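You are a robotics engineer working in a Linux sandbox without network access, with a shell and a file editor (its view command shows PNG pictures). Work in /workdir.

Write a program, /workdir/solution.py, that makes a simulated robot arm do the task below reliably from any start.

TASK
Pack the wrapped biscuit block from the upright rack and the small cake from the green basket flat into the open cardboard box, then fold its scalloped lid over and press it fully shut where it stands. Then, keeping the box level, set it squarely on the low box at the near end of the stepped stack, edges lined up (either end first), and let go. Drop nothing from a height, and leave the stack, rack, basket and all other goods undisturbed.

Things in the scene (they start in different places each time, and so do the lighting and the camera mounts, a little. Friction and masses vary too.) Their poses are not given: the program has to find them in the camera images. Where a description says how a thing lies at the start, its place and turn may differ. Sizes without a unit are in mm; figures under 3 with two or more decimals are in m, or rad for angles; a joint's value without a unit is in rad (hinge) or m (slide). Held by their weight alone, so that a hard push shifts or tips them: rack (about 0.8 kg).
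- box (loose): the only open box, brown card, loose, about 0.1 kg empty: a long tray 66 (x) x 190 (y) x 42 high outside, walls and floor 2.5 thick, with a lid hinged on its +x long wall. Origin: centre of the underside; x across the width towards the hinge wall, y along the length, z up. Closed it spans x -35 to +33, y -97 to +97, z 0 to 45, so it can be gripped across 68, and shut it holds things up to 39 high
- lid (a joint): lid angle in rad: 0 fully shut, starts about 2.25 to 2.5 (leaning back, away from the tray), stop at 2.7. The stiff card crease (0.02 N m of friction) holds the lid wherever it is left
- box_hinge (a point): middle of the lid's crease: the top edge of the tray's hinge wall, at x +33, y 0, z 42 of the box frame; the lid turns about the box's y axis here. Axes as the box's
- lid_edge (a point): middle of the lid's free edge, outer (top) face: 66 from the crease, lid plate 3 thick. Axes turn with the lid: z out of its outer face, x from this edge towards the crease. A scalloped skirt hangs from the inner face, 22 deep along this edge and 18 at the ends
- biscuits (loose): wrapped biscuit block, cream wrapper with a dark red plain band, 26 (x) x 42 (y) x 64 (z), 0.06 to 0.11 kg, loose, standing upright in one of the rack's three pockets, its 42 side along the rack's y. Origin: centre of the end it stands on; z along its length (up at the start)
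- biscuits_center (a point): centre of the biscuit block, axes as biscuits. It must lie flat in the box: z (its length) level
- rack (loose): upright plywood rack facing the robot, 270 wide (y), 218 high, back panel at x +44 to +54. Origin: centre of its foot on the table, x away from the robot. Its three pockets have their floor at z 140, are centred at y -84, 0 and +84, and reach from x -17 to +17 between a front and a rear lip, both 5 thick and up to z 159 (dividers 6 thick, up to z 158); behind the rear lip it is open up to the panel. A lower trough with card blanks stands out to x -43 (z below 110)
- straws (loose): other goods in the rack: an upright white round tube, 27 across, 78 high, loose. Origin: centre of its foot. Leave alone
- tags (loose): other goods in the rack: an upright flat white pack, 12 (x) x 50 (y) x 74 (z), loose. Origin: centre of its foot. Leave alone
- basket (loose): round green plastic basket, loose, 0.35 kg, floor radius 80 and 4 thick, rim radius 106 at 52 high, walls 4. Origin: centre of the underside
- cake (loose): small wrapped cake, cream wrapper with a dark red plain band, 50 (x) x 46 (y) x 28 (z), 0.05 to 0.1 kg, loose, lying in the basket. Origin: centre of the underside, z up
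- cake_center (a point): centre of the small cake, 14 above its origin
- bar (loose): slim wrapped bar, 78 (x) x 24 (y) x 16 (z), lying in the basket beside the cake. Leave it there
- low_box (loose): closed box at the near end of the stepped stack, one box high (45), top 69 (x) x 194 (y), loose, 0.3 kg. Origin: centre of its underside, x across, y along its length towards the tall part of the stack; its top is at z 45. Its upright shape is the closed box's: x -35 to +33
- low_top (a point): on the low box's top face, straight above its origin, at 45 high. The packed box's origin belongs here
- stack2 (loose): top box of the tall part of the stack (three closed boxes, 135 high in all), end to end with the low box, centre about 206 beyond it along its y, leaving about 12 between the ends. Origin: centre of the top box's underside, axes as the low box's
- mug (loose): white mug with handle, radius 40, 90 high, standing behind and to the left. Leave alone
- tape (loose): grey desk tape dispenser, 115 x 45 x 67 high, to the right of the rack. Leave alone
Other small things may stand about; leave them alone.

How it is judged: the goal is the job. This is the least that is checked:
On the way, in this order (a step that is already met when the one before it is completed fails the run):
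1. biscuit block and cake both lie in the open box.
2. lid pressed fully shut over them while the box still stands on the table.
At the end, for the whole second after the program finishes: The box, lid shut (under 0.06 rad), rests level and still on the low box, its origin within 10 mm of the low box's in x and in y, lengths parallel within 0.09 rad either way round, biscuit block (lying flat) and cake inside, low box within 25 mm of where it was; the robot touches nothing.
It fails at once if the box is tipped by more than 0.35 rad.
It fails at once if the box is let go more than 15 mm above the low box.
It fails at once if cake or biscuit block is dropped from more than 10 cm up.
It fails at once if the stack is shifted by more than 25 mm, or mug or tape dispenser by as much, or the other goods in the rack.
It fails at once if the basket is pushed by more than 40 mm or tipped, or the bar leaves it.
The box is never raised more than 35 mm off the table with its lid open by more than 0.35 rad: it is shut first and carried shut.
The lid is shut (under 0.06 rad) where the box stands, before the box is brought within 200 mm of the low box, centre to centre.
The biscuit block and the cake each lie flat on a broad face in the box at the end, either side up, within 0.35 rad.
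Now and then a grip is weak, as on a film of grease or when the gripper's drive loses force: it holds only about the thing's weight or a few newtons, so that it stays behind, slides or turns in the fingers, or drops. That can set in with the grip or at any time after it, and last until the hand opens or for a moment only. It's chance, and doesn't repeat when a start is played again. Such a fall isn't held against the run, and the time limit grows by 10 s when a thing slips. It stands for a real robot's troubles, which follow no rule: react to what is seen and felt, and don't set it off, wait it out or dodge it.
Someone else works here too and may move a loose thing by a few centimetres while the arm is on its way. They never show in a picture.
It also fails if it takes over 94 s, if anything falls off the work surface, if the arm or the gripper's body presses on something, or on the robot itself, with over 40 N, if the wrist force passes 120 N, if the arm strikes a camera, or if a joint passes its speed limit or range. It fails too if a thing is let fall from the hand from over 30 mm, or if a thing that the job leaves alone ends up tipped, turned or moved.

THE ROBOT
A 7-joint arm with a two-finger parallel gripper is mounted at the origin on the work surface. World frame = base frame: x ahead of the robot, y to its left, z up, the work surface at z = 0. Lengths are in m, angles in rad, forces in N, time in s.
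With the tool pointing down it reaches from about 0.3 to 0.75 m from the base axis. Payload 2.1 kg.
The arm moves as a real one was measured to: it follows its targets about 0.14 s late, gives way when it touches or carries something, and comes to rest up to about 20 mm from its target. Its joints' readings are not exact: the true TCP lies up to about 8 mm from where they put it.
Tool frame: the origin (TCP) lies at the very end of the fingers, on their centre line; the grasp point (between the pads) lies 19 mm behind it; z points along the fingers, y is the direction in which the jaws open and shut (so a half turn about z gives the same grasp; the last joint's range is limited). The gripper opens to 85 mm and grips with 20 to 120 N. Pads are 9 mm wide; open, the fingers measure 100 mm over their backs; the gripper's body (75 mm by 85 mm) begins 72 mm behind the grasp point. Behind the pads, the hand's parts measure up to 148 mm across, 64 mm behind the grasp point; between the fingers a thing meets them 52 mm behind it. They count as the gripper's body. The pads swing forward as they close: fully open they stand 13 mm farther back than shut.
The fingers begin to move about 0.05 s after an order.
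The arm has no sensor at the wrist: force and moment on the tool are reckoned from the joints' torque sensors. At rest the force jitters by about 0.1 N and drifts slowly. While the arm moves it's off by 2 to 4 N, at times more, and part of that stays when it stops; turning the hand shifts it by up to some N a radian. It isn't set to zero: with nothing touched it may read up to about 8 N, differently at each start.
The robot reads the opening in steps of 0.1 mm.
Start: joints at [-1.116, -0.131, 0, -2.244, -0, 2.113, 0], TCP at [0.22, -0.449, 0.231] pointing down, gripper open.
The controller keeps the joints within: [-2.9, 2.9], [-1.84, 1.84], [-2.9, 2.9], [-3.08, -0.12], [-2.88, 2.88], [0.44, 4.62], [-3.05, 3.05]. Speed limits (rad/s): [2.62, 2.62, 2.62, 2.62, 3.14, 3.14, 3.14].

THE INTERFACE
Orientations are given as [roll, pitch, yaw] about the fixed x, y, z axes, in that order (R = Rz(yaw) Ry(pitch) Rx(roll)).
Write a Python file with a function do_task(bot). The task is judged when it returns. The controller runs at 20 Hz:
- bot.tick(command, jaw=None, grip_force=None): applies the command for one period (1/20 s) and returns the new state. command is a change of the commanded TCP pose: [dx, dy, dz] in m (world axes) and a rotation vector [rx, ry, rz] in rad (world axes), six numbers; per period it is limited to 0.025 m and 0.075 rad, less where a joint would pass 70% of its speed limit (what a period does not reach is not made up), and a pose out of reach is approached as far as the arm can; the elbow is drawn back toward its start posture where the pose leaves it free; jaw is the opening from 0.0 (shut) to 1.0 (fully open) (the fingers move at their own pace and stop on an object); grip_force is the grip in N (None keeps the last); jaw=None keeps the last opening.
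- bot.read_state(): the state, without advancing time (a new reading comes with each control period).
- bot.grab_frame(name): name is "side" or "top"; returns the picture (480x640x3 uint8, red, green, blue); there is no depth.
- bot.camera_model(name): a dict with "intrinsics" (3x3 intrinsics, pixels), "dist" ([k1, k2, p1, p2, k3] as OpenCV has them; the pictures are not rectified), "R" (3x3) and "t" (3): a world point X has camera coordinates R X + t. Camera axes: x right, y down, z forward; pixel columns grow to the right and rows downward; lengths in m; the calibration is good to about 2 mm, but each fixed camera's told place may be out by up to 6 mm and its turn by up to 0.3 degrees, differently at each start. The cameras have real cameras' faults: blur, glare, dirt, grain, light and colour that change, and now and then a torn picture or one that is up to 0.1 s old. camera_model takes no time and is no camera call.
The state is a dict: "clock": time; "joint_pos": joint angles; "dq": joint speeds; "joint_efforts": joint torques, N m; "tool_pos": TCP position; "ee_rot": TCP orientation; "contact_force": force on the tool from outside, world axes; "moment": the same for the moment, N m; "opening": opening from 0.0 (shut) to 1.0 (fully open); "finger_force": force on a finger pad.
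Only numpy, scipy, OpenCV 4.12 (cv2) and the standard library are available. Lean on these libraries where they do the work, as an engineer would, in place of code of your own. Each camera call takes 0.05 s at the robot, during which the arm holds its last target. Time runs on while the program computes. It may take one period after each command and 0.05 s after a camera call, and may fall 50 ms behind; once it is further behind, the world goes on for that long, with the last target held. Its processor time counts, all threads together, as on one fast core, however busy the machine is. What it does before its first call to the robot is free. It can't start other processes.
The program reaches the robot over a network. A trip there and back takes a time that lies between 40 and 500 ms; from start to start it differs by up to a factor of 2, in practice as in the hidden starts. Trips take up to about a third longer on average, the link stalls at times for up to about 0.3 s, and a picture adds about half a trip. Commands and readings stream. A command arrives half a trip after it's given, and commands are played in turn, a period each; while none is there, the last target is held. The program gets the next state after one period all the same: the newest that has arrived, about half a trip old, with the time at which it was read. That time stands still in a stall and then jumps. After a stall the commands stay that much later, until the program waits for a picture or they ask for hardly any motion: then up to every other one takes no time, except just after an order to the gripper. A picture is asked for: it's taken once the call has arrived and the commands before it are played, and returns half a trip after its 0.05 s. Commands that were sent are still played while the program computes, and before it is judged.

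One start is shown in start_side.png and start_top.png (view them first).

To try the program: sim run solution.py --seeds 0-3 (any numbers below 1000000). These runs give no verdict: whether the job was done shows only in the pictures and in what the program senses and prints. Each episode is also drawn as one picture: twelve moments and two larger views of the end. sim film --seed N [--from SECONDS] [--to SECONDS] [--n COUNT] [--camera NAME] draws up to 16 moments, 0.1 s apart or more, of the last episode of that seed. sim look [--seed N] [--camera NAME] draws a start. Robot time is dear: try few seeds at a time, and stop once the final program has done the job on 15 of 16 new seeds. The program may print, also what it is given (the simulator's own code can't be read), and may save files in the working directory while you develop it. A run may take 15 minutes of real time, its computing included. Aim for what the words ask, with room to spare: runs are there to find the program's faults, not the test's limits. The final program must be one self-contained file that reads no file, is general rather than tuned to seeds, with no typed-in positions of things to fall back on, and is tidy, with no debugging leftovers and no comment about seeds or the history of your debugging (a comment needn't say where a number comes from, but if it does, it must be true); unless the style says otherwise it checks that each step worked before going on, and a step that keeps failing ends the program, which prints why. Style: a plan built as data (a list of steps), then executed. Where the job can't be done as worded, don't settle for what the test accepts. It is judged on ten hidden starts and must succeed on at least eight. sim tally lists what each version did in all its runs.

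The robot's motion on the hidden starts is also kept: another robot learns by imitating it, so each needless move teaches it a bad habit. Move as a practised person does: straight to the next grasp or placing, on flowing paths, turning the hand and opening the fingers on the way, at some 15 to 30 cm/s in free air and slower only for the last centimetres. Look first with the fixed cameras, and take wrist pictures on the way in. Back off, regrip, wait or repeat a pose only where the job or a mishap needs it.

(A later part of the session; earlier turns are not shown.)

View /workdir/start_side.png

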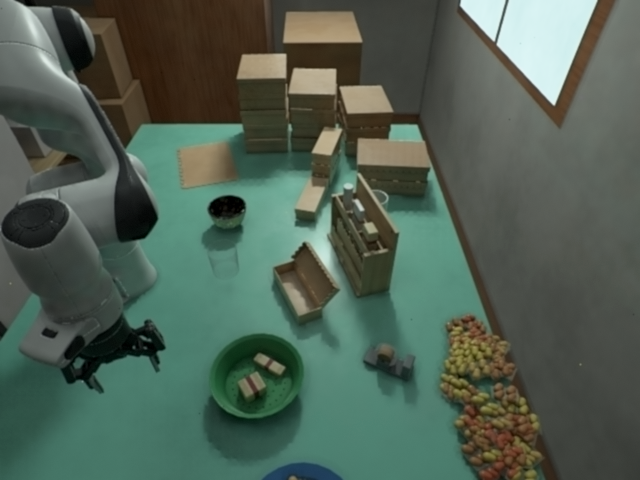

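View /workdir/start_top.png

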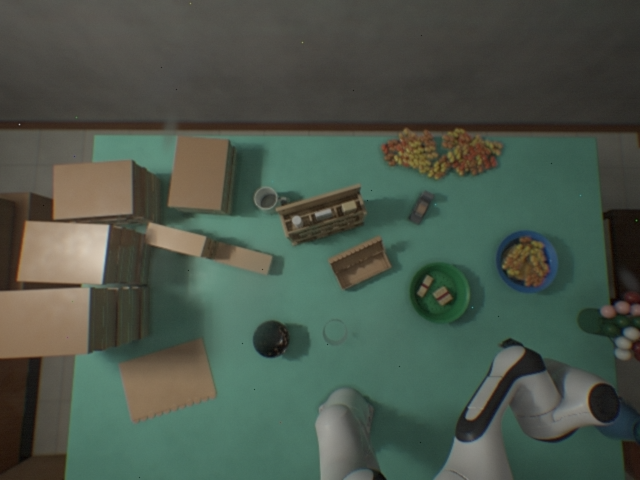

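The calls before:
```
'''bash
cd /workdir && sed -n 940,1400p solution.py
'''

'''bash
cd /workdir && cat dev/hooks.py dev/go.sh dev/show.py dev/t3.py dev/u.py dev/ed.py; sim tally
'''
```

```text
        self.discover(self.mug, [self.rack.solid(), stack.solid(), self.box.solid(), self.basket.solid()])
        self.low_box.put(stack.frame @ near)
        self.tall_stack.put(stack.frame @ far)
        fixtures = [self.box, self.rack, self.low_box, self.tall_stack]
        (top, side), shifts = self.views, lattice(21 * MM, 3 * MM)
        refine(fixtures + [self.basket], [top], reaches=(3,))
        fits = sum(fit_table(thing, [side], shifts, (0.0,))[0] for thing in fixtures)
        side.camera.correct(np.r_[-shifts[fits.argmax()], 0, 0, 0])
        refine(fixtures + [self.basket], self.views, reaches=(3,), calibrate=True)
        for goods in (self.cake, self.bar):
            goods.z = BASKET_FLOOR
            fit, goods.pose = self.scan(goods, self.basket.frame[:3, 3], 70 * MM, 5 * MM, yaws=10)[0]
            self.require(goods, fit)
        refine(fixtures + [self.cake, self.bar], self.views, reaches=(2.5, 2), calibrate=True)
        self.find_pocket()
        self.locate_hand((6, 4, 2.5, 2))

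    def find_pocket(self):
        """The biscuit block is the one cream thing among the white goods in the rack."""
        patch = lattice(8 * MM, 4 * MM) + Z * (POCKET_FLOOR + self.biscuits.extent[2])
        tops = apply(self.rack.frame, [patch + Y * y for y in POCKETS])
        top, side = (view.at(view.yellow, tops).mean(1) for view in self.views)
        self.pocket = POCKETS[np.argmax(2 * top + side)]
        self.biscuits.put(self.rack.frame @ frame((0, self.pocket, POCKET_FLOOR)))

    def settle(self, thing, radius, step, yaws):
        """Search round a thing's last pose and fit it there. Returns the fit."""
        others, shifts = self.backdrop(thing), lattice(radius, step)
        search(thing, self.views, shifts, yaws, others, penalty=0.12 * (np.linalg.norm(shifts, axis=1) > 12 * MM))
        refine([thing], self.views, others)
        return search(thing, self.views, others=others, thinning=1)

    def follow(self, thing, radius=60 * MM):
        """Find a thing again that may have been moved a little, and take along what is in it."""
        before, pose = thing.frame, thing.pose.copy()
        contents = [t for t in self.standing() if isinstance(t, Goods) and self.holder(t) is thing]
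        fit = self.settle(thing, radius, 5 * MM, np.linspace(-0.3, 0.3, 7))
        least = GOOD_FIT if np.linalg.norm(thing.pose[:2] - pose[:2]) > 8 * MM else FAIR_FIT
        if fit < least:
            thing.pose = pose
        self.require(thing, fit, least)
        for goods in contents:
            goods.put(thing.frame @ np.linalg.inv(before) @ goods.frame)

    def follow_goods(self, goods):
        """Find goods again that may have been moved a little, alone or with what they are in."""
        holder = self.holder(goods)
        if holder is self.rack:
            self.follow(self.rack)
            self.settle(goods, 18 * MM, 3 * MM, (0.0,))
            x, y, _ = self.rack.local(goods.frame[:3, 3])
            goods.put(self.rack.frame @ frame((np.clip(x, -2 * MM, 2 * MM), y, POCKET_FLOOR)))
            return
        if holder is self.box:
            self.follow(self.box)
        if holder is self.basket:
            # The bar shows better than the basket's rim whether the basket has been moved.
            before = self.bar.pose.copy()
            self.follow_if_moved(self.bar)
            self.basket.pose[:2] += self.bar.pose[:2] - before[:2]
        self.follow(goods)

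    def confirm_flat(self, goods):
        """Whether the goods are seen near their last place, and lying flat fits them best."""
        last, fits = goods.frame, []
        for up, angle in [(up, a) for up in goods.sizes[1:] for a in (0, np.pi / 2)] + [(goods.sizes[0], 0)]:
            goods.rest(up)
            goods.put(last @ spun(angle))
            fits.append(search(goods, self.views, lattice(24 * MM, 3 * MM), (-0.15, 0, 0.15), self.backdrop(goods)))
        return fits[-1] > max(FAIR_FIT, *fits[:-1])

    def follow_if_moved(self, thing):
        """Keep the pose of a thing that is mostly hidden now, unless it plainly lies elsewhere."""
        pose = thing.pose.copy()
        here = search(thing, self.views, others=self.backdrop(thing), thinning=1)
        if self.settle(thing, 45 * MM, 5 * MM, np.linspace(-0.2, 0.2, 5)) < max(here, 0) + 0.6:
            thing.pose = pose

    def find_goods(self, goods, radius):
        """Search round their last place for goods that may lie any way up. Returns the fit."""
        centre, guesses, results = goods.frame[:3, 3], [], []
        for up, z in [(up, BOX_FLOOR) for up in goods.sizes] + [(goods.sizes[0], BOX_RIM - 6 * MM)]:
            goods.rest(up)
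            goods.z = z
            guesses += [(up, pose, z) for _, pose in self.scan(goods, centre, radius, 6 * MM, yaws=8)[:2]]
        if goods is self.biscuits:
            pocket = apply(self.rack.frame, Y * self.pocket)
            guesses.append((goods.sizes[2], (*pocket[:2], self.rack.pose[2]), POCKET_FLOOR))
        for up, pose, z in guesses:
            goods.rest(up)
            goods.pose[:], goods.z = pose, z
            results.append((self.settle(goods, 9 * MM, 3 * MM, (-0.13, 0, 0.13)), up, goods.frame))
        fit, up, T = max(results, key=lambda r: r[0])
        goods.rest(up)
        goods.put(T)
        return fit

    def find_box(self):
        """Search round its last place for the box, on the table or the low box, its lid at any angle."""
        box, start, results = self.box, self.box.pose.copy(), []
        near_stack = np.linalg.norm(start[:2] - self.low_box.pose[:2]) < 0.15
        for z, lid in itertools.product((0.0, BOX_HEIGHT)[:1 + near_stack], (start[3], 0.0, 0.7, 1.5, 2.3)):
            box.pose, box.z = np.r_[start[:3], lid], z
            results.append((self.settle(box, 90 * MM, 7 * MM, np.linspace(-0.5, 0.5, 9)), z, box.pose))
        fit, box.z, box.pose = max(results, key=lambda r: r[0])
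        if fit < SURE_FIT:
            box.pose, box.z = start, 0.0
        return fit


# ------------------------------------------------------------------ the job

GOODS_GRIP, BOX_GRIP = 40.0, 45.0
# The biscuit block and the fingers round it leave only 2 mm a side in the tray. So the hand takes
# it aslant near its top, sets its lower edge on the tray's floor at LEAN, and lets it settle flat.
PICK_TILT, LEAN = 0.55, 0.68
SPOT = 41 * MM
HOOK_REACH, HOOK_GAP = 24 * MM, 6 * MM
SLOW_ZONE = 12 * MM
LID_AJAR = 0.12

Grasp = collections.namedtuple("Grasp", "base hand width depth")
Grasp.__doc__ = """A way to hold goods. `base` is a frame on their underside with y along the jaws' axis,
`hand` the TCP in that frame, `width` their size between the jaws and `depth` their size along x."""


def clearances(points, poses, solids):
    """How near to each solid the points, given in the tool frame, come in any of the poses."""
    points = np.concatenate([apply(T, points) for T in poses])
    return np.array([solid.clearance(points) for solid in solids])


class Job:
    """The steps that PLAN is made of. Each raises a Mishap if it did not work."""

    def __init__(self, bot):
        self.arm = Arm(bot)
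        self.scene = Scene(bot, self.arm)
        self.grasp, self.way_out = None, []

    # Getting about

    def leave(self, *shifts):
        """Note the way out of a tight place. It is blended into the next move."""
        self.way_out = [(shifted(self.arm.target, shift), BRISK) for shift in shifts]

    def travel(self, goal, jaw=None):
        """Go by the way out and then to `goal`, no higher than what is in between requires."""
        arm, scene = self.arm, self.scene
        jaw = arm.jaw if jaw is None else jaw
        way_out, self.way_out = self.way_out, []
        start = way_out[-1][0] if way_out else arm.target
        points, solids = self.outline(arm.gap if scene.held else jaw), scene.obstacles()
        wanted = np.minimum(18 * MM, clearances(points, [start, goal], solids)) - 3 * MM
        line, routes = [between(start, goal, share) for share in np.linspace(0, 1, 9)], []
        for height in min(start[2, 3], goal[2, 3]) + np.arange(12) * 15 * MM:
            route = [start] + [shifted(T, Z * max(0, height - T[2, 3])) for T in line[1:-1]] + [goal]
            midway = [between(a, b, 0.5) for a, b in zip(route, route[1:])]
            lack = max(0, *(wanted - clearances(points, route + midway, solids)))
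            routes.append((lack + 0.03 * height, route))
            if not lack:
                break
        route = min(routes, key=lambda r: r[0])[1]
        arm.move(*way_out, *((T, FAST, jaw) for T in route[1:]))

    def outline(self, gap):
        """Points on the hand and on what it holds, in the tool frame."""
        held, points = self.scene.held, hand_points(gap)
        return np.r_[points, Solid(held.shape(), self.scene.grip).surface_points(20 * MM)] if held else points

    def awkwardness(self, pose):
        """How far the hand must turn to a pose, plus a cost for the last joint's limit and for the
        wrist's ledge hiding the fingers from the side camera."""
        twist = wrap(heading(pose) - np.arctan2(pose[1, 3], pose[0, 3]))
        facing = unit(pose[:2, 0] + pose[:2, 1]) @ unit(self.scene.cameras["side"].eye[:2] - pose[:2, 3])
        turning = np.linalg.norm(difference(pose, self.arm.target)[3:])
        return turning + 10 * max(0, abs(twist) - 2.3) + 3 * max(0, facing - 0.5)

    def look_for(self, thing):
        """Get out of the cameras' way and find a thing that slipped, was missed or was not seen."""
        arm, scene = self.arm, self.scene
        last = thing.frame
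        for swing in (0.0, -0.6 * np.sign(last[1, 3] + 0.2)):
            spot = turn(Z * swing) @ unit(last[:3, 3] * (1, 1, 0)) * max(0.34, np.linalg.norm(last[:2, 3]) - 0.18)
            self.travel(frame(spot + Z * 0.17, turn(Z * heading(arm.target)) @ DOWN))
            scene.look(BOTH)
            if thing is scene.box:
                fit = scene.find_box()
            else:
                scene.follow(scene.box)
                fit = scene.find_goods(thing, 0.15)
            if fit > SURE_FIT:
                break
            thing.put(last)
        scene.require(thing, fit, SURE_FIT)

    def take_hold(self, thing, pose, width, force):
        self.arm.grasp(width, force)
        self.scene.held, self.scene.grip = thing, np.linalg.inv(pose) @ thing.frame

    def recover(self):
        """After a mishap: put back what is held weakly, note where a lost thing was, and get free."""
        arm, scene = self.arm, self.scene
        if arm.holding and not (arm.weak and arm.can_put_back):
            return
        if arm.holding:
            pose, arm.held_gap = shifted(arm.taken_at, arm.error), None
            arm.lower((shifted(pose, Z * min(SLOW_ZONE, arm.pose[2, 3] - pose[2, 3])), CAREFUL), (pose, CREEP), force=3, beyond=0)
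            scene.held.lost = False
        elif scene.held:
            scene.held.put(arm.pose @ scene.grip)
            scene.held.z, scene.held.lost = 0.0, True
        if arm.jaw == 0:
            arm.release(arm.gap + 14 * MM)
        scene.held = None
        self.way_out = self.way_out or [(arm.target @ frame(-Z * 45 * MM), BRISK)]

    # Packing the goods

    def survey(self):
        self.scene.survey()

    def packed(self, goods):
        return not goods.lost and goods.flat and goods.z < 10 * MM and self.scene.holder(goods) is self.scene.box

    def other(self, goods):
        return self.scene.cake if goods is self.scene.biscuits else self.scene.biscuits

    @staticmethod
    def opening(grasp):
        return min(grasp.width + 18 * MM, FULL_GAP)

    def choose_grasp(self, goods):
        """The grasp with room for the fingers that asks the least turning of the hand."""
        options, solids = [], self.scene.obstacles(goods)
        for quarter in range(4):
            depth, width = goods.extent[[quarter % 2, 1 - quarter % 2]]
            base = goods.frame @ spun(quarter * np.pi / 2)
            if goods.flat and depth < 55 * MM:
                hand = frame(Z * (9 * MM - tip_setback(width)), DOWN)
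                cost = 0.6 * abs(wrap(heading(base) - self.scene.box.pose[2], np.pi))
            elif not goods.flat and width > depth:
                tip = (11 * MM - depth / 2, 0, goods.extent[2] - 17 * MM)
                hand = frame(tip, turn(-Y * PICK_TILT) @ DOWN) @ frame(Z * tip_setback(width))
                cost = 2 * (1 - unit(base[:2, 3]) @ base[:2, 0])
            else:
                continue
            grasp, pose = Grasp(base, hand, width, depth), base @ hand
            way_in = [pose @ frame(-Z * back * MM) for back in (4, 20, 40)]
            room = clearances(hand_points(self.opening(grasp)), way_in, solids).min()
            options.append((cost + self.awkwardness(pose) + 0.5 * max(0, 8 - room / MM), grasp))
        return min(options, key=lambda o: o[0])[1]

    def pick(self, name):
        arm, scene = self.arm, self.scene
        goods = getattr(scene, name)
        if goods.lost:
            self.look_for(goods)
        leaves_room = abs(scene.box.local(goods.frame[:3, 3])[1]) > 27 * MM
        if self.packed(goods) and (leaves_room or self.packed(self.other(goods))):
            return
        grasp = self.choose_grasp(goods)
        pose = grasp.base @ grasp.hand
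        aside = -unit(pose[:3, 3] * (1, 1, 0)) * 30 * MM * goods.flat
        self.travel(shifted(pose @ frame(-Z * 62 * MM), aside), self.opening(grasp))

        scene.look(SIDE if goods.flat else BOTH)
        scene.follow_goods(goods)
        self.grasp = grasp = self.choose_grasp(goods)
        pose = grasp.base @ grasp.hand

        goods.lost = True
        arm.move((pose @ frame(-Z * 42 * MM), BRISK, self.opening(grasp)), (pose @ frame(-Z * 10 * MM), CAREFUL),
                 (pose, 2 * CREEP), limit=8)
        self.take_hold(goods, pose, grasp.width, GOODS_GRIP)
        if goods.in_rack:
            self.leave(Z * 40 * MM, Z * 40 * MM - grasp.base[:3, 0] * 55 * MM)
        else:
            self.leave(Z * 68 * MM)

    def resting(self, spot):
        """The TCP's pose for setting the held goods down so that they come to lie flat at `spot`."""
        goods, grasp = self.scene.held, self.grasp
        if goods.flat:
            return spot @ grasp.hand
        tipped = frame(-X * goods.extent[2] / 2, turn(Y * (np.pi / 2 - LEAN))) @ frame(-X * grasp.depth / 2)
        return spot @ tipped @ grasp.hand

    def box_spot(self, goods):
        """The free half of the tray, with x the way the held goods have to point there."""
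        box, other = self.scene.box, self.other(goods)
        side = -np.sign(box.local(other.frame[:3, 3])[1]) if self.packed(other) else -1
        spot = box.frame @ frame((0, side * SPOT, BOX_FLOOR))
        if goods.flat:
            return min((spot, spot @ spun(np.pi)), key=lambda T: self.awkwardness(self.resting(T)))
        return spot @ frame(-X * 2 * MM) @ spun(side * np.pi / 2)

    def table_spot(self):
        """A free place on the table in front of the box."""
        points, solids = self.outline(self.arm.gap), self.scene.obstacles()
        spots = [self.scene.box.frame @ frame((-0.11, y, 0)) @ spun(angle)
                 for y in (0, -0.07, 0.07) for angle in (-np.pi / 2, 0, np.pi / 2)]
        return min(spots, key=lambda T: self.awkwardness(self.resting(T)) - 200 * clearances(points, [self.resting(T)], solids).min())

    def pack(self, name):
        scene = self.scene
        goods = getattr(scene, name)
        if scene.held is not goods:
            return
        if not goods.flat and self.grasp.width > 45 * MM:
            spot = self.table_spot()
            self.travel(shifted(self.resting(spot), Z * 45 * MM))
            self.set_down(spot, 30 * MM)
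            raise Mishap("it stood on a narrow side, and had to be laid flat on the table first")
        if scene.box.lost:
            self.look_for(scene.box)
        aside = -scene.box.frame[:3, 0] * 12 * MM
        self.travel(shifted(self.resting(self.box_spot(goods)), Z * (BOX_RIM + 22 * MM) + aside))
        scene.look()
        scene.follow(scene.box)
        self.set_down(self.box_spot(goods), BOX_RIM + 12 * MM)

    def set_down(self, spot, above):
        """Lower the held goods from straight `above` the spot until they touch, and let go."""
        arm, scene = self.arm, self.scene
        goods, pose = scene.held, self.resting(spot)
        height = arm.lower((shifted(pose, Z * above), CAREFUL), (shifted(pose, Z * SLOW_ZONE), CAREFUL),
                           (pose, CREEP), force=4)
        self.leave(Z * max(20 * MM, BOX_RIM + 22 * MM - pose[2, 3]))
        if height > 22 * MM:
            raise Mishap(f"it met something {height / MM:.0f} mm above the floor")
        arm.release(arm.gap + (9 * MM if goods.flat else 4.5 * MM))
        length = self.grasp.depth if goods.flat else goods.extent[2]
        goods.rest(goods.sizes[0])
        goods.put(spot @ spun(np.pi / 2 * (length > self.grasp.width)))
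        goods.lost, scene.held = False, None

    # Shutting the lid

    def far_finger(self, point, tilt, beyond=(0, 0, 0)):
        """The TCP for the open hand, leaning towards the tray by `tilt`, to have the end of its far
        finger's pad `beyond` (away from the tray and down its length) a point of the box."""
        leaning = self.scene.box.frame @ frame(point, turn(-Y * tilt) @ DOWN)
        return leaning @ frame(beyond) @ frame((-FULL_GAP / 2, 0, tip_setback(FULL_GAP))) @ spun(-np.pi / 2)

    def behind_lid(self, hook, angle, reach, gap=0.0):
        """The TCP with the far finger reaching `reach` past the lid's edge, `gap` behind it."""
        along, tilt = hook
        edge = apply(frame(HINGE + Y * along, turn(Y * angle)), (-68 * MM, 0, 3 * MM))
        return self.far_finger(edge, tilt, (gap, 0, reach))

    def lid_hook(self):
        """Where along the lid to get behind it, and at what tilt: as near the middle and as upright
        as the rack leaves room for."""
        scene, points = self.scene, hand_points(FULL_GAP)
        solids, best = scene.obstacles(scene.box, scene.cake, scene.biscuits), (-np.inf, None)
        hooks = itertools.product(np.linspace(-75, 75, 7) * MM, (0.0, 0.12, 0.24))
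        for hook in sorted(hooks, key=lambda h: abs(h[0]) + 0.15 * h[1]):
            poses = [self.behind_lid(hook, scene.box.pose[3], reach, HOOK_GAP) for reach in (HOOK_REACH, 0)]
            best = max(best, (clearances(points, poses, solids).min(), hook))
            if best[0] > 7 * MM:
                break
        return best[1]

    def go_to_lid(self):
        scene = self.scene
        if scene.box.lost:
            self.look_for(scene.box)
        self.travel(self.behind_lid(self.lid_hook(), scene.box.pose[3], -35 * MM, HOOK_GAP), FULL_GAP)
        scene.look()
        scene.follow(scene.box)

    def check_packing(self):
        """See that both goods lie flat in the box, in the picture taken at the lid's edge."""
        scene = self.scene
        for name in ("cake", "biscuits"):
            goods = getattr(scene, name)
            if goods in scene.things and not (scene.confirm_flat(goods) and self.packed(goods)):
                goods.lost = True
                raise Mishap(f"the {goods.name} is not seen lying flat in the box", resume=f"pick {name}")
        scene.things = [thing for thing in scene.things if thing not in (scene.cake, scene.biscuits)]

    def shut_lid(self):
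        """Hook a finger behind the lid's edge, sweep it over, and press it down."""
        arm, box = self.arm, self.scene.box
        hook = along, tilt = self.lid_hook()
        start, upright, way = box.pose[3], np.pi / 2 - tilt, []
        if start > upright:
            way += [(self.behind_lid(hook, start, -15 * MM, HOOK_GAP), CAREFUL),
                    (self.behind_lid(hook, start, HOOK_REACH, HOOK_GAP), CAREFUL),
                    (self.behind_lid(hook, start, HOOK_REACH, 3 * MM), CREEP)]
            # The finger rises faster than the edge, so that its friction lifts the lid and never jams it.
            for share in np.linspace(0.85, 0, 6):
                angle, reach = upright + share * (start - upright), HOOK_REACH * (1 + share ** 2) / 2
                way.append((self.behind_lid(hook, angle, reach), CAREFUL))
        for angle in [*np.linspace(np.clip(start + 0.2, 0.3, upright), 0.22, 6)[1:], 0.0]:
            share = angle / upright
            face = apply(frame(HINGE + Y * along * share, turn(Y * angle)), (-55 * MM, 0, 3 * MM))
            way.append((self.far_finger(face, tilt * share), CAREFUL if angle else CREEP))
        box.lost = True
        height = arm.lower(*way, force=6)
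        self.leave(Z * 15 * MM)
        if not -7 * MM < height < 6 * MM:
            raise Mishap(f"the press ended {height / MM:+.0f} mm from the height of the shut lid")
        box.pose[3], box.lost = 0.0, False

    # Stacking the box

    def box_grasp(self):
        T = self.scene.box.frame @ frame(BOX_MIDDLE + Z * (13 * MM - tip_setback(BOX_WIDTH)))
        return min((T @ spun(side * np.pi / 2) @ frame(rotation=DOWN) for side in (1, -1)), key=self.awkwardness)

    def pick_box(self):
        arm, scene, box = self.arm, self.scene, self.scene.box
        if box.lost:
            self.look_for(box)
        if box.pose[3] < LID_AJAR:
            self.travel(shifted(self.box_grasp(), Z * 46 * MM), FULL_GAP)
            scene.look()
            scene.follow(box)
        if box.pose[3] >= LID_AJAR:
            raise Mishap(f"the lid is open by {box.pose[3]:.2f} rad", resume="go to the lid")
        pose, box.lost = self.box_grasp(), True
        arm.move((shifted(pose, Z * 40 * MM), CAREFUL), (shifted(pose, Z * 8 * MM), CAREFUL), (pose, 2 * CREEP), limit=8)
        self.take_hold(box, pose, BOX_WIDTH, BOX_GRIP)
        self.leave(Z * (BOX_HEIGHT + 22 * MM - box.z))

    def stacked(self):
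        """The TCP's pose with the held box square on the low box, the nearer way round."""
        scene = self.scene
        top = scene.low_box.frame @ frame(BOX_MIDDLE + Z * BOX_HEIGHT)
        return min((top @ spun(angle) @ frame(-BOX_MIDDLE) @ np.linalg.inv(scene.grip) for angle in (0, np.pi)),
                   key=self.awkwardness)

    def stack_box(self):
        arm, scene = self.arm, self.scene
        back = -scene.low_box.frame[:3, 1]
        self.travel(shifted(self.stacked(), Z * 24 * MM + back * 20 * MM))
        scene.look(BOTH)
        scene.follow_if_moved(scene.low_box)
        pose = self.stacked()
        height = arm.lower((shifted(pose, Z * (SLOW_ZONE + 4 * MM)), 2 * CREEP), (pose, CREEP), force=7)
        if height > 7 * MM:
            # One end may have sagged in the fingers. A firmer press levels the box.
            arm.lower((pose, CREEP), force=14)
        scene.box.put(pose @ scene.grip)
        arm.release(FULL_GAP)
        scene.box.lost, scene.held = False, None
        self.leave(Z * 45 * MM)

    def check_stack(self):
        scene, box = self.scene, self.scene.box
        self.travel(shifted(self.arm.target, Z * 70 * MM))
        scene.look(BOTH)
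        scene.follow(box)
        scene.follow_if_moved(scene.low_box)
        across, along, _ = scene.low_box.local(apply(box.frame, BOX_MIDDLE)) - BOX_MIDDLE
        askew = wrap(box.pose[2] - scene.low_box.pose[2], np.pi)
        report = (f"the box is {across / MM:+.1f} mm across, {along / MM:+.1f} mm along and {askew:+.3f} rad "
                  f"off the low box, its lid at {box.pose[3]:.2f} rad")
        if max(abs(across), abs(along)) > 6.5 * MM or abs(askew) > 0.06 or box.pose[3] >= LID_AJAR:
```

```text

# ---- dev hooks
import pickle, copy, time, traceback
LOG=dict(ticks=[],looks=[],events=[])
_do=do_task
def _wrap(cls,name,after):
    f=getattr(cls,name)
    def g(self,*a,**k):
        try: r=f(self,*a,**k)
        except Mishap as m:
            after(self,a,'MISHAP '+str(m)); raise
        after(self,a,r); return r
    setattr(cls,name,g)
J={}
ALL=lambda s:[s.box,s.rack,s.low_box,s.tall_stack,s.basket,s.mug,s.cake,s.bar,s.biscuits]
def ev(s): LOG['events'].append('%5.1f %s'%(J['job'].arm.state['clock'],s))
def snap():
    sc=J['job'].scene
    if LOG['looks'] and not LOG['looks'][-1].get('closed'):
        LOG['looks'][-1].update(things=copy.deepcopy(ALL(sc)),cams=copy.deepcopy(sc.cameras),error=sc.arm.error.copy(),held=sc.held and sc.held.name,grip=sc.grip,pocket=sc.pocket,offsets=sc.offsets.copy(),spread=sc.spread.copy())
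_wrap(Job,'__init__',lambda s,a,r:J.update(job=s))
def _t(s,a,r):
    if LOG['looks'] and not LOG['looks'][-1].get('closed'): snap(); LOG['looks'][-1]['closed']=1
    LOG['ticks'].append((s.state,s.aim,s.expected,s.error.copy(),s.jaw,s.trim.copy(),s.push,s.sent))
_wrap(Arm,'tick',_t)
_wrap(Arm,'still_pictures',lambda s,a,r:LOG['looks'].append(dict(pics=dict(zip(a[0],r)),state=s.state,before=copy.deepcopy(ALL(J['job'].scene)))))
_wrap(Scene,'locate_hand',lambda s,a,r:ev('hand err %s miss %s dq %.3f'%(np.round(s.arm.error*1e3,1),np.round(difference(s.arm.reading,s.arm.aim)[:3]*1e3,1),np.abs(s.arm.state['dq']).max())))
_settle=Scene.settle
def settle(s,t,*a,**k):
    p=t.pose.copy(); r=_settle(s,t,*a,**k); ev('  %s fit %.2f moved %s %s'%(t.name,r,np.round((t.pose-p)[:2]*1e3,1),np.round((t.pose-p)[2:],3))+(' lid %.2f'%t.pose[3] if len(p)>3 else ' in box %s'%np.round(s.box.local(t.frame[:3,3])*1e3) if isinstance(t,Goods) and s.holder(t) is s.box else '')); return r
Scene.settle=settle
_wrap(Arm,'lower',lambda s,a,r:ev('lower -> %s miss %s push %s'%(r if isinstance(r,str) else round(r*1e3,1),np.round(difference(s.pose,a[-1][0])*1e3,1),np.round(s.push,1))))
_wrap(Arm,'grasp',lambda s,a,r:ev('grasp %s gap %.1f force %.1f miss %s'%(r,s.gap*1e3,s.state['finger_force'],np.round(difference(s.reading,s.aim)*1e3,1))))
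_fit=search
def _cf(s,g):
    global search
    fits=[]
    def se(*a,**k): fits.append(_fit(*a,**k)); return fits[-1]
    search=se
    try: r=_cfo(s,g)
    finally: search=_fit
    ev('  confirm %s %s %s in box %s'%(g.name,r,np.round(fits,2),np.round(s.box.local(g.frame[:3,3])*1e3))); return r
_cfo=Scene.confirm_flat; Scene.confirm_flat=_cf
def do_task(bot):
    LOG['cam']={n:bot.camera_model(n) for n in BOTH}; tag='%.5f'%LOG['cam']['top']['t'][0]
    for i,st in enumerate(PLAN):
        def act(job,*a,st=st): ev('== '+st.name); return st.action(job,*a)
        PLAN[i]=st._replace(action=act)
    print('TAG',tag)
    try: _do(BOTWRAP(bot))
    except Exception: print(traceback.format_exc())
    snap()
    for l in LOG['looks']:
        for k in('things','before'): l[k]=[dict(t.__dict__) for t in l.get(k,[])]
        l['cams']={n:c.__dict__ for n,c in l.get('cams',{}).items()}
    pickle.dump(LOG,open('/workdir/logs/raw_%s.pkl'%tag,'wb'))
BOTWRAP=lambda b:b
#!/bin/bash
# go.sh seeds [extra hook file]
cd /workdir; cat solution.py dev/hooks.py $2 > dev/run.py; sim run dev/run.py --seeds $1 > dev/last.log; cat dev/last.log >> dev/all.log
python3 - <<'P'
import re,os
t=open('/workdir/dev/last.log').read()
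for s,tag in re.findall(r'seed (\d+): (?!drawn).*?TAG (\S+)',t,re.S):
    try: os.rename(f'/workdir/logs/raw_{tag}.pkl',f'/workdir/logs/{s}.pkl')
    except Exception as e: print(e)
P
grep -v -e TAG -e 'printed:' dev/last.log | sed 's/peaks (.*limit): //'
import sys; sys.path.insert(0,'/workdir')
from u import *; from solution import *
np.set_printoptions(precision=3,suppress=True,linewidth=190)
def getlog(s): return pickle.load(open(f'/workdir/logs/{s}.pkl','rb'))
class FA:
    reading=Arm.reading; gap=Arm.gap; pose=Arm.pose
    def __init__(s,L,l): s.L=L; s.l=l; s.state=l['state']; s.error=l['error']
    def still_pictures(s,names): return [s.l['pics'][n] for n in names]
    def camera_model(s,n): return s.L['cam'][n]
def scene(L,i,key='things'):
    l=L['looks'][i]; a=FA(L,l); sc=Scene(a,a)
    for d in l[key]: t=next(t for t in sc.things if t.name==d['name']); t.__dict__.update({k:(v.copy() if hasattr(v,'copy') else v) for k,v in d.items() if k!='blocks' or isinstance(t,Goods)})
    if sc.box.pose[3]<1: sc.things=[t for t in sc.things if t not in (sc.cake,sc.biscuits)]
    for n,c in sc.cameras.items(): c.__dict__.update(l['cams'][n])
    sc.held=next((t for t in sc.things if t.name==l['held']),None); sc.grip=l['grip']; sc.pocket=l['pocket']; sc.offsets=l['offsets'].copy(); sc.spread=l['spread'].copy()
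    sc.take_pictures(tuple(l['pics'])); return sc
def looks(s,name='a',idx=None,k=4,size=(120,120),dots=True):
    L=getlog(s); A=[]
    for i,l in enumerate(L['looks']):
        if (i==0 and idx is None) or (idx and i not in idx): continue
        sc=scene(L,i); h=Hand(sc.arm.reading,sc.arm.gap,sc.arm.error)
        for v in sc.views:
            th=[t for t in sc.things if t is not sc.held and t is not sc.basket and t is not sc.rack and not (isinstance(t,Goods) and sc.box.pose[3]<1)]+[h]
            im=overlay(l['pics'][v.camera.name],v,th if dots else [h],k=k,size=size,centre=sc.arm.pose[:3,3]-Z*.02); cv2.putText(im,'%d %.1fs'%(i,l['state']['clock']),(3,18),0,.6,(255,255,0),2); A.append(im)
    save(name,grid(A,4))
def ticks(s,name='b',t0=0,t1=200):
    T=[x for x in getlog(s)['ticks'] if t0<=x[0]['clock']<=t1]; t=[x[0]['clock'] for x in T]
    R=[frame(x[0]['tool_pos'],Rotation.from_euler('xyz',x[0]['ee_rot']).as_matrix()) for x in T]; e=np.array([difference(r,x[2]) for r,x in zip(R,T)])
    plot(name,[('pos',t,[r[:3,3] for r in R]),('err mm',t,np.clip(e[:,:3]*1e3,-15,15)),('rot err',t,np.clip(e[:,3:],-.05,.05)),('F',t,[x[0]['contact_force'] for x in T]),('gap, finger force',t,[(x[0]['opening']*85,x[0]['finger_force']) for x in T]),('q',t,[x[0]['joint_pos'] for x in T])],W=1900,H=230)
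if __name__=='__main__':
    for s in sys.argv[1:]: print('seed',s); print('\n'.join(getlog(s)['events']))
    looks(sys.argv[1]); ticks(sys.argv[1])
import sys; sys.path.insert(0,'/workdir')
from u import *; from solution import *; import time
np.set_printoptions(precision=3,suppress=True,linewidth=190)
class FA:
    def __init__(s,d): s.d=d; s.state=d['state']; s.pics={n:d[n][0] for n in BOTH}
    def still_pictures(s,names): return [s.pics[n] for n in names]
    reading=property(lambda s:frame(s.state['tool_pos'],Rotation.from_euler('xyz',s.state['ee_rot']).as_matrix()))
    gap=property(lambda s:s.state['opening']*.085)
    def camera_model(s,n): return s.d['cam'][n]
def mk(d):
    a=FA(d); sc=Scene(a,a); sc.survey(); return sc
if __name__=='__main__':
  A=[]
  for s in range(20):
    d=load(s); t=time.process_time(); sc=mk(d); t=time.process_time()-t
    fits=[search(th,sc.views,others=sc.backdrop(th),thinning=1) for th in sc.things]
    fs=[search(th,sc.views[1:],others=sc.backdrop(th),thinning=1) for th in sc.things]
    b=sc.rack.local(sc.biscuits.frame[:3,3])*1e3
    print(s,'%.2f'%t,np.round(fits,2),np.round(fs,2),np.round([b[0],b[1]-sc.pocket*1e3,100*(sc.biscuits.pose[2]-sc.rack.pose[2])],1),sc.arm.error*1e3,sc.box.pose[3].round(2))
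    A.append(np.vstack([np.hstack([overlay(d[v.camera.name][0],v,th,k=3,size=(64,64),others=o) for v in sc.views]) for th,o in(([sc.cake,sc.bar],[]),([sc.biscuits],[sc.rack.solid()]))]))
  save('a',grid(A,5))
import pickle,numpy as np,cv2
def load(s): return pickle.load(open(f'/workdir/data/s{s}.pkl','rb'))
def save(n,im): cv2.imwrite(f'/workdir/pics/{n}.png',im[...,::-1] if im.ndim==3 else im)
def grid(ims,nc):
    ims=list(ims)
    while len(ims)%nc: ims.append(np.zeros_like(ims[0]))
    return np.vstack([np.hstack(ims[i:i+nc]) for i in range(0,len(ims),nc)])
def zoom(im,k): return cv2.resize(im,None,fx=k,fy=k,interpolation=cv2.INTER_CUBIC)
def plot(name,series,W=1500,H=220):
    from PIL import Image
    rows=[]
    for title,t,ys in series:
        im=np.full((H,W,3),255,np.uint8); ys=np.asarray(ys,float).reshape(len(t),-1); t=np.asarray(t)
        lo,hi=np.nanmin(ys),np.nanmax(ys); hi+=1e-9
        X=lambda t_:(50+(t_-t[0])/(t[-1]-t[0])*(W-60)); Y=lambda y:(H-15-(y-lo)/(hi-lo)*(H-30))
        st=10**np.floor(np.log10((hi-lo)/2)); st*=(5 if (hi-lo)/st>15 else 2 if (hi-lo)/st>8 else 1)
        for y in np.arange(np.ceil(lo/st)*st,hi,st):
            cv2.line(im,(50,int(Y(y))),(W,int(Y(y))),(220,220,220)); cv2.putText(im,'%.3g'%round(y,9),(2,int(Y(y))+4),0,.4,(0,0,0))
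        for x in np.arange(np.ceil(t[0]),t[-1],1 if t[-1]-t[0]<30 else 2):
            cv2.line(im,(int(X(x)),0),(int(X(x)),H),(220,220,220)); cv2.putText(im,'%d'%x,(int(X(x)),H-3),0,.4,(0,0,0))
        for k in range(ys.shape[1]):
            cv2.polylines(im,[np.c_[X(t),Y(ys[:,k])].astype(np.int32)],False,[(220,0,0),(0,160,0),(0,0,255),(0,0,0),(200,0,200),(0,180,180),(220,140,0)][k%7],1,cv2.LINE_AA)
        cv2.putText(im,title,(60,14),0,.5,(0,0,0)); rows.append(im)
    save(name,np.vstack(rows))
def overlay(pic,view,things,k=5,pad=12,others=(),size=None,allothers=True,centre=None):
    import sys; V=sys.modules[type(view).__module__]
    os_=[V.Outline(t,view,[o.solid() for o in things if o is not t and o.warmth>=0]+list(others)) for t in things]
    px=[view.camera.project(o.points) for o in os_]; a=np.concatenate(px)
    x0,y0=(a.min(0)-pad).astype(int); x1,y1=(a.max(0)+pad).astype(int)
    if size:
        cx,cy=((x0+x1)//2,(y0+y1)//2) if centre is None else view.camera.project(np.array(centre)).astype(int)
        x0,y0=cx-size[0]//2,cy-size[1]//2; x1,y1=x0+size[0],y0+size[1]
    im=cv2.copyMakeBorder(pic,200,200,200,200,0)[y0+200:y1+200,x0+200:x1+200]
    im=np.clip(im*(200/max(np.percentile(im,95),50)),0,255).astype(np.uint8); im=zoom(im,k)
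    for o,p in zip(os_,px):
        if not len(p): continue
        cl=V.lookup(view.clear,p)
        for q,r,c in zip(p,o.rim,cl):
            cv2.circle(im,tuple(np.round(((q-[x0,y0]+.5)*k-.5)*16).astype(int)),18,((255,0,0) if r else (0,0,255)) if c>.99 else (255,255,0),-1,cv2.LINE_AA,4)
    return im
P='/workdir/solution.py'
s=open(P).read()
def rep(a,b):
    global s
    assert s.count(a)==1,(s.count(a),a); s=s.replace(a,b)
def span(a,b,new):
    global s
    assert s.count(a)==1,(s.count(a),a)
    i=s.index(a); j=s.index(b,i+1) if b else len(s); s=s[:i]+new+s[j:]
def done(): open(P,'w').write(s)
version 1, dev/cap.py: 2 runs, on seeds 0-1; peak wrist force 0 N, highest fall 0 mm, largest shift of a thing to be left alone 0 mm
version 2, dev/cap.py: 18 runs, on seeds 2-19; peak wrist force 0 N, highest fall 0 mm, largest shift of a thing to be left alone 0 mm
version 3, dev/exp1.py: 1 runs, on seeds 0; peak wrist force 1 N, highest fall 0 mm, largest shift of a thing to be left alone 0 mm
version 4, dev/exp2.py: 1 runs, on seeds 3; peak wrist force 2 N, highest fall 0 mm, largest shift of a thing to be left alone 0 mm
version 5, dev/run.py: 1 runs, on seeds 0; peak wrist force 24 N, highest fall 1 mm, largest shift of a thing to be left alone 6 mm
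version 6, dev/run.py: 4 runs, on seeds 7-10; peak wrist force 17 N, highest fall 1 mm, largest shift of a thing to be left alone 2 mm
The program as it stands hasn't run.
```

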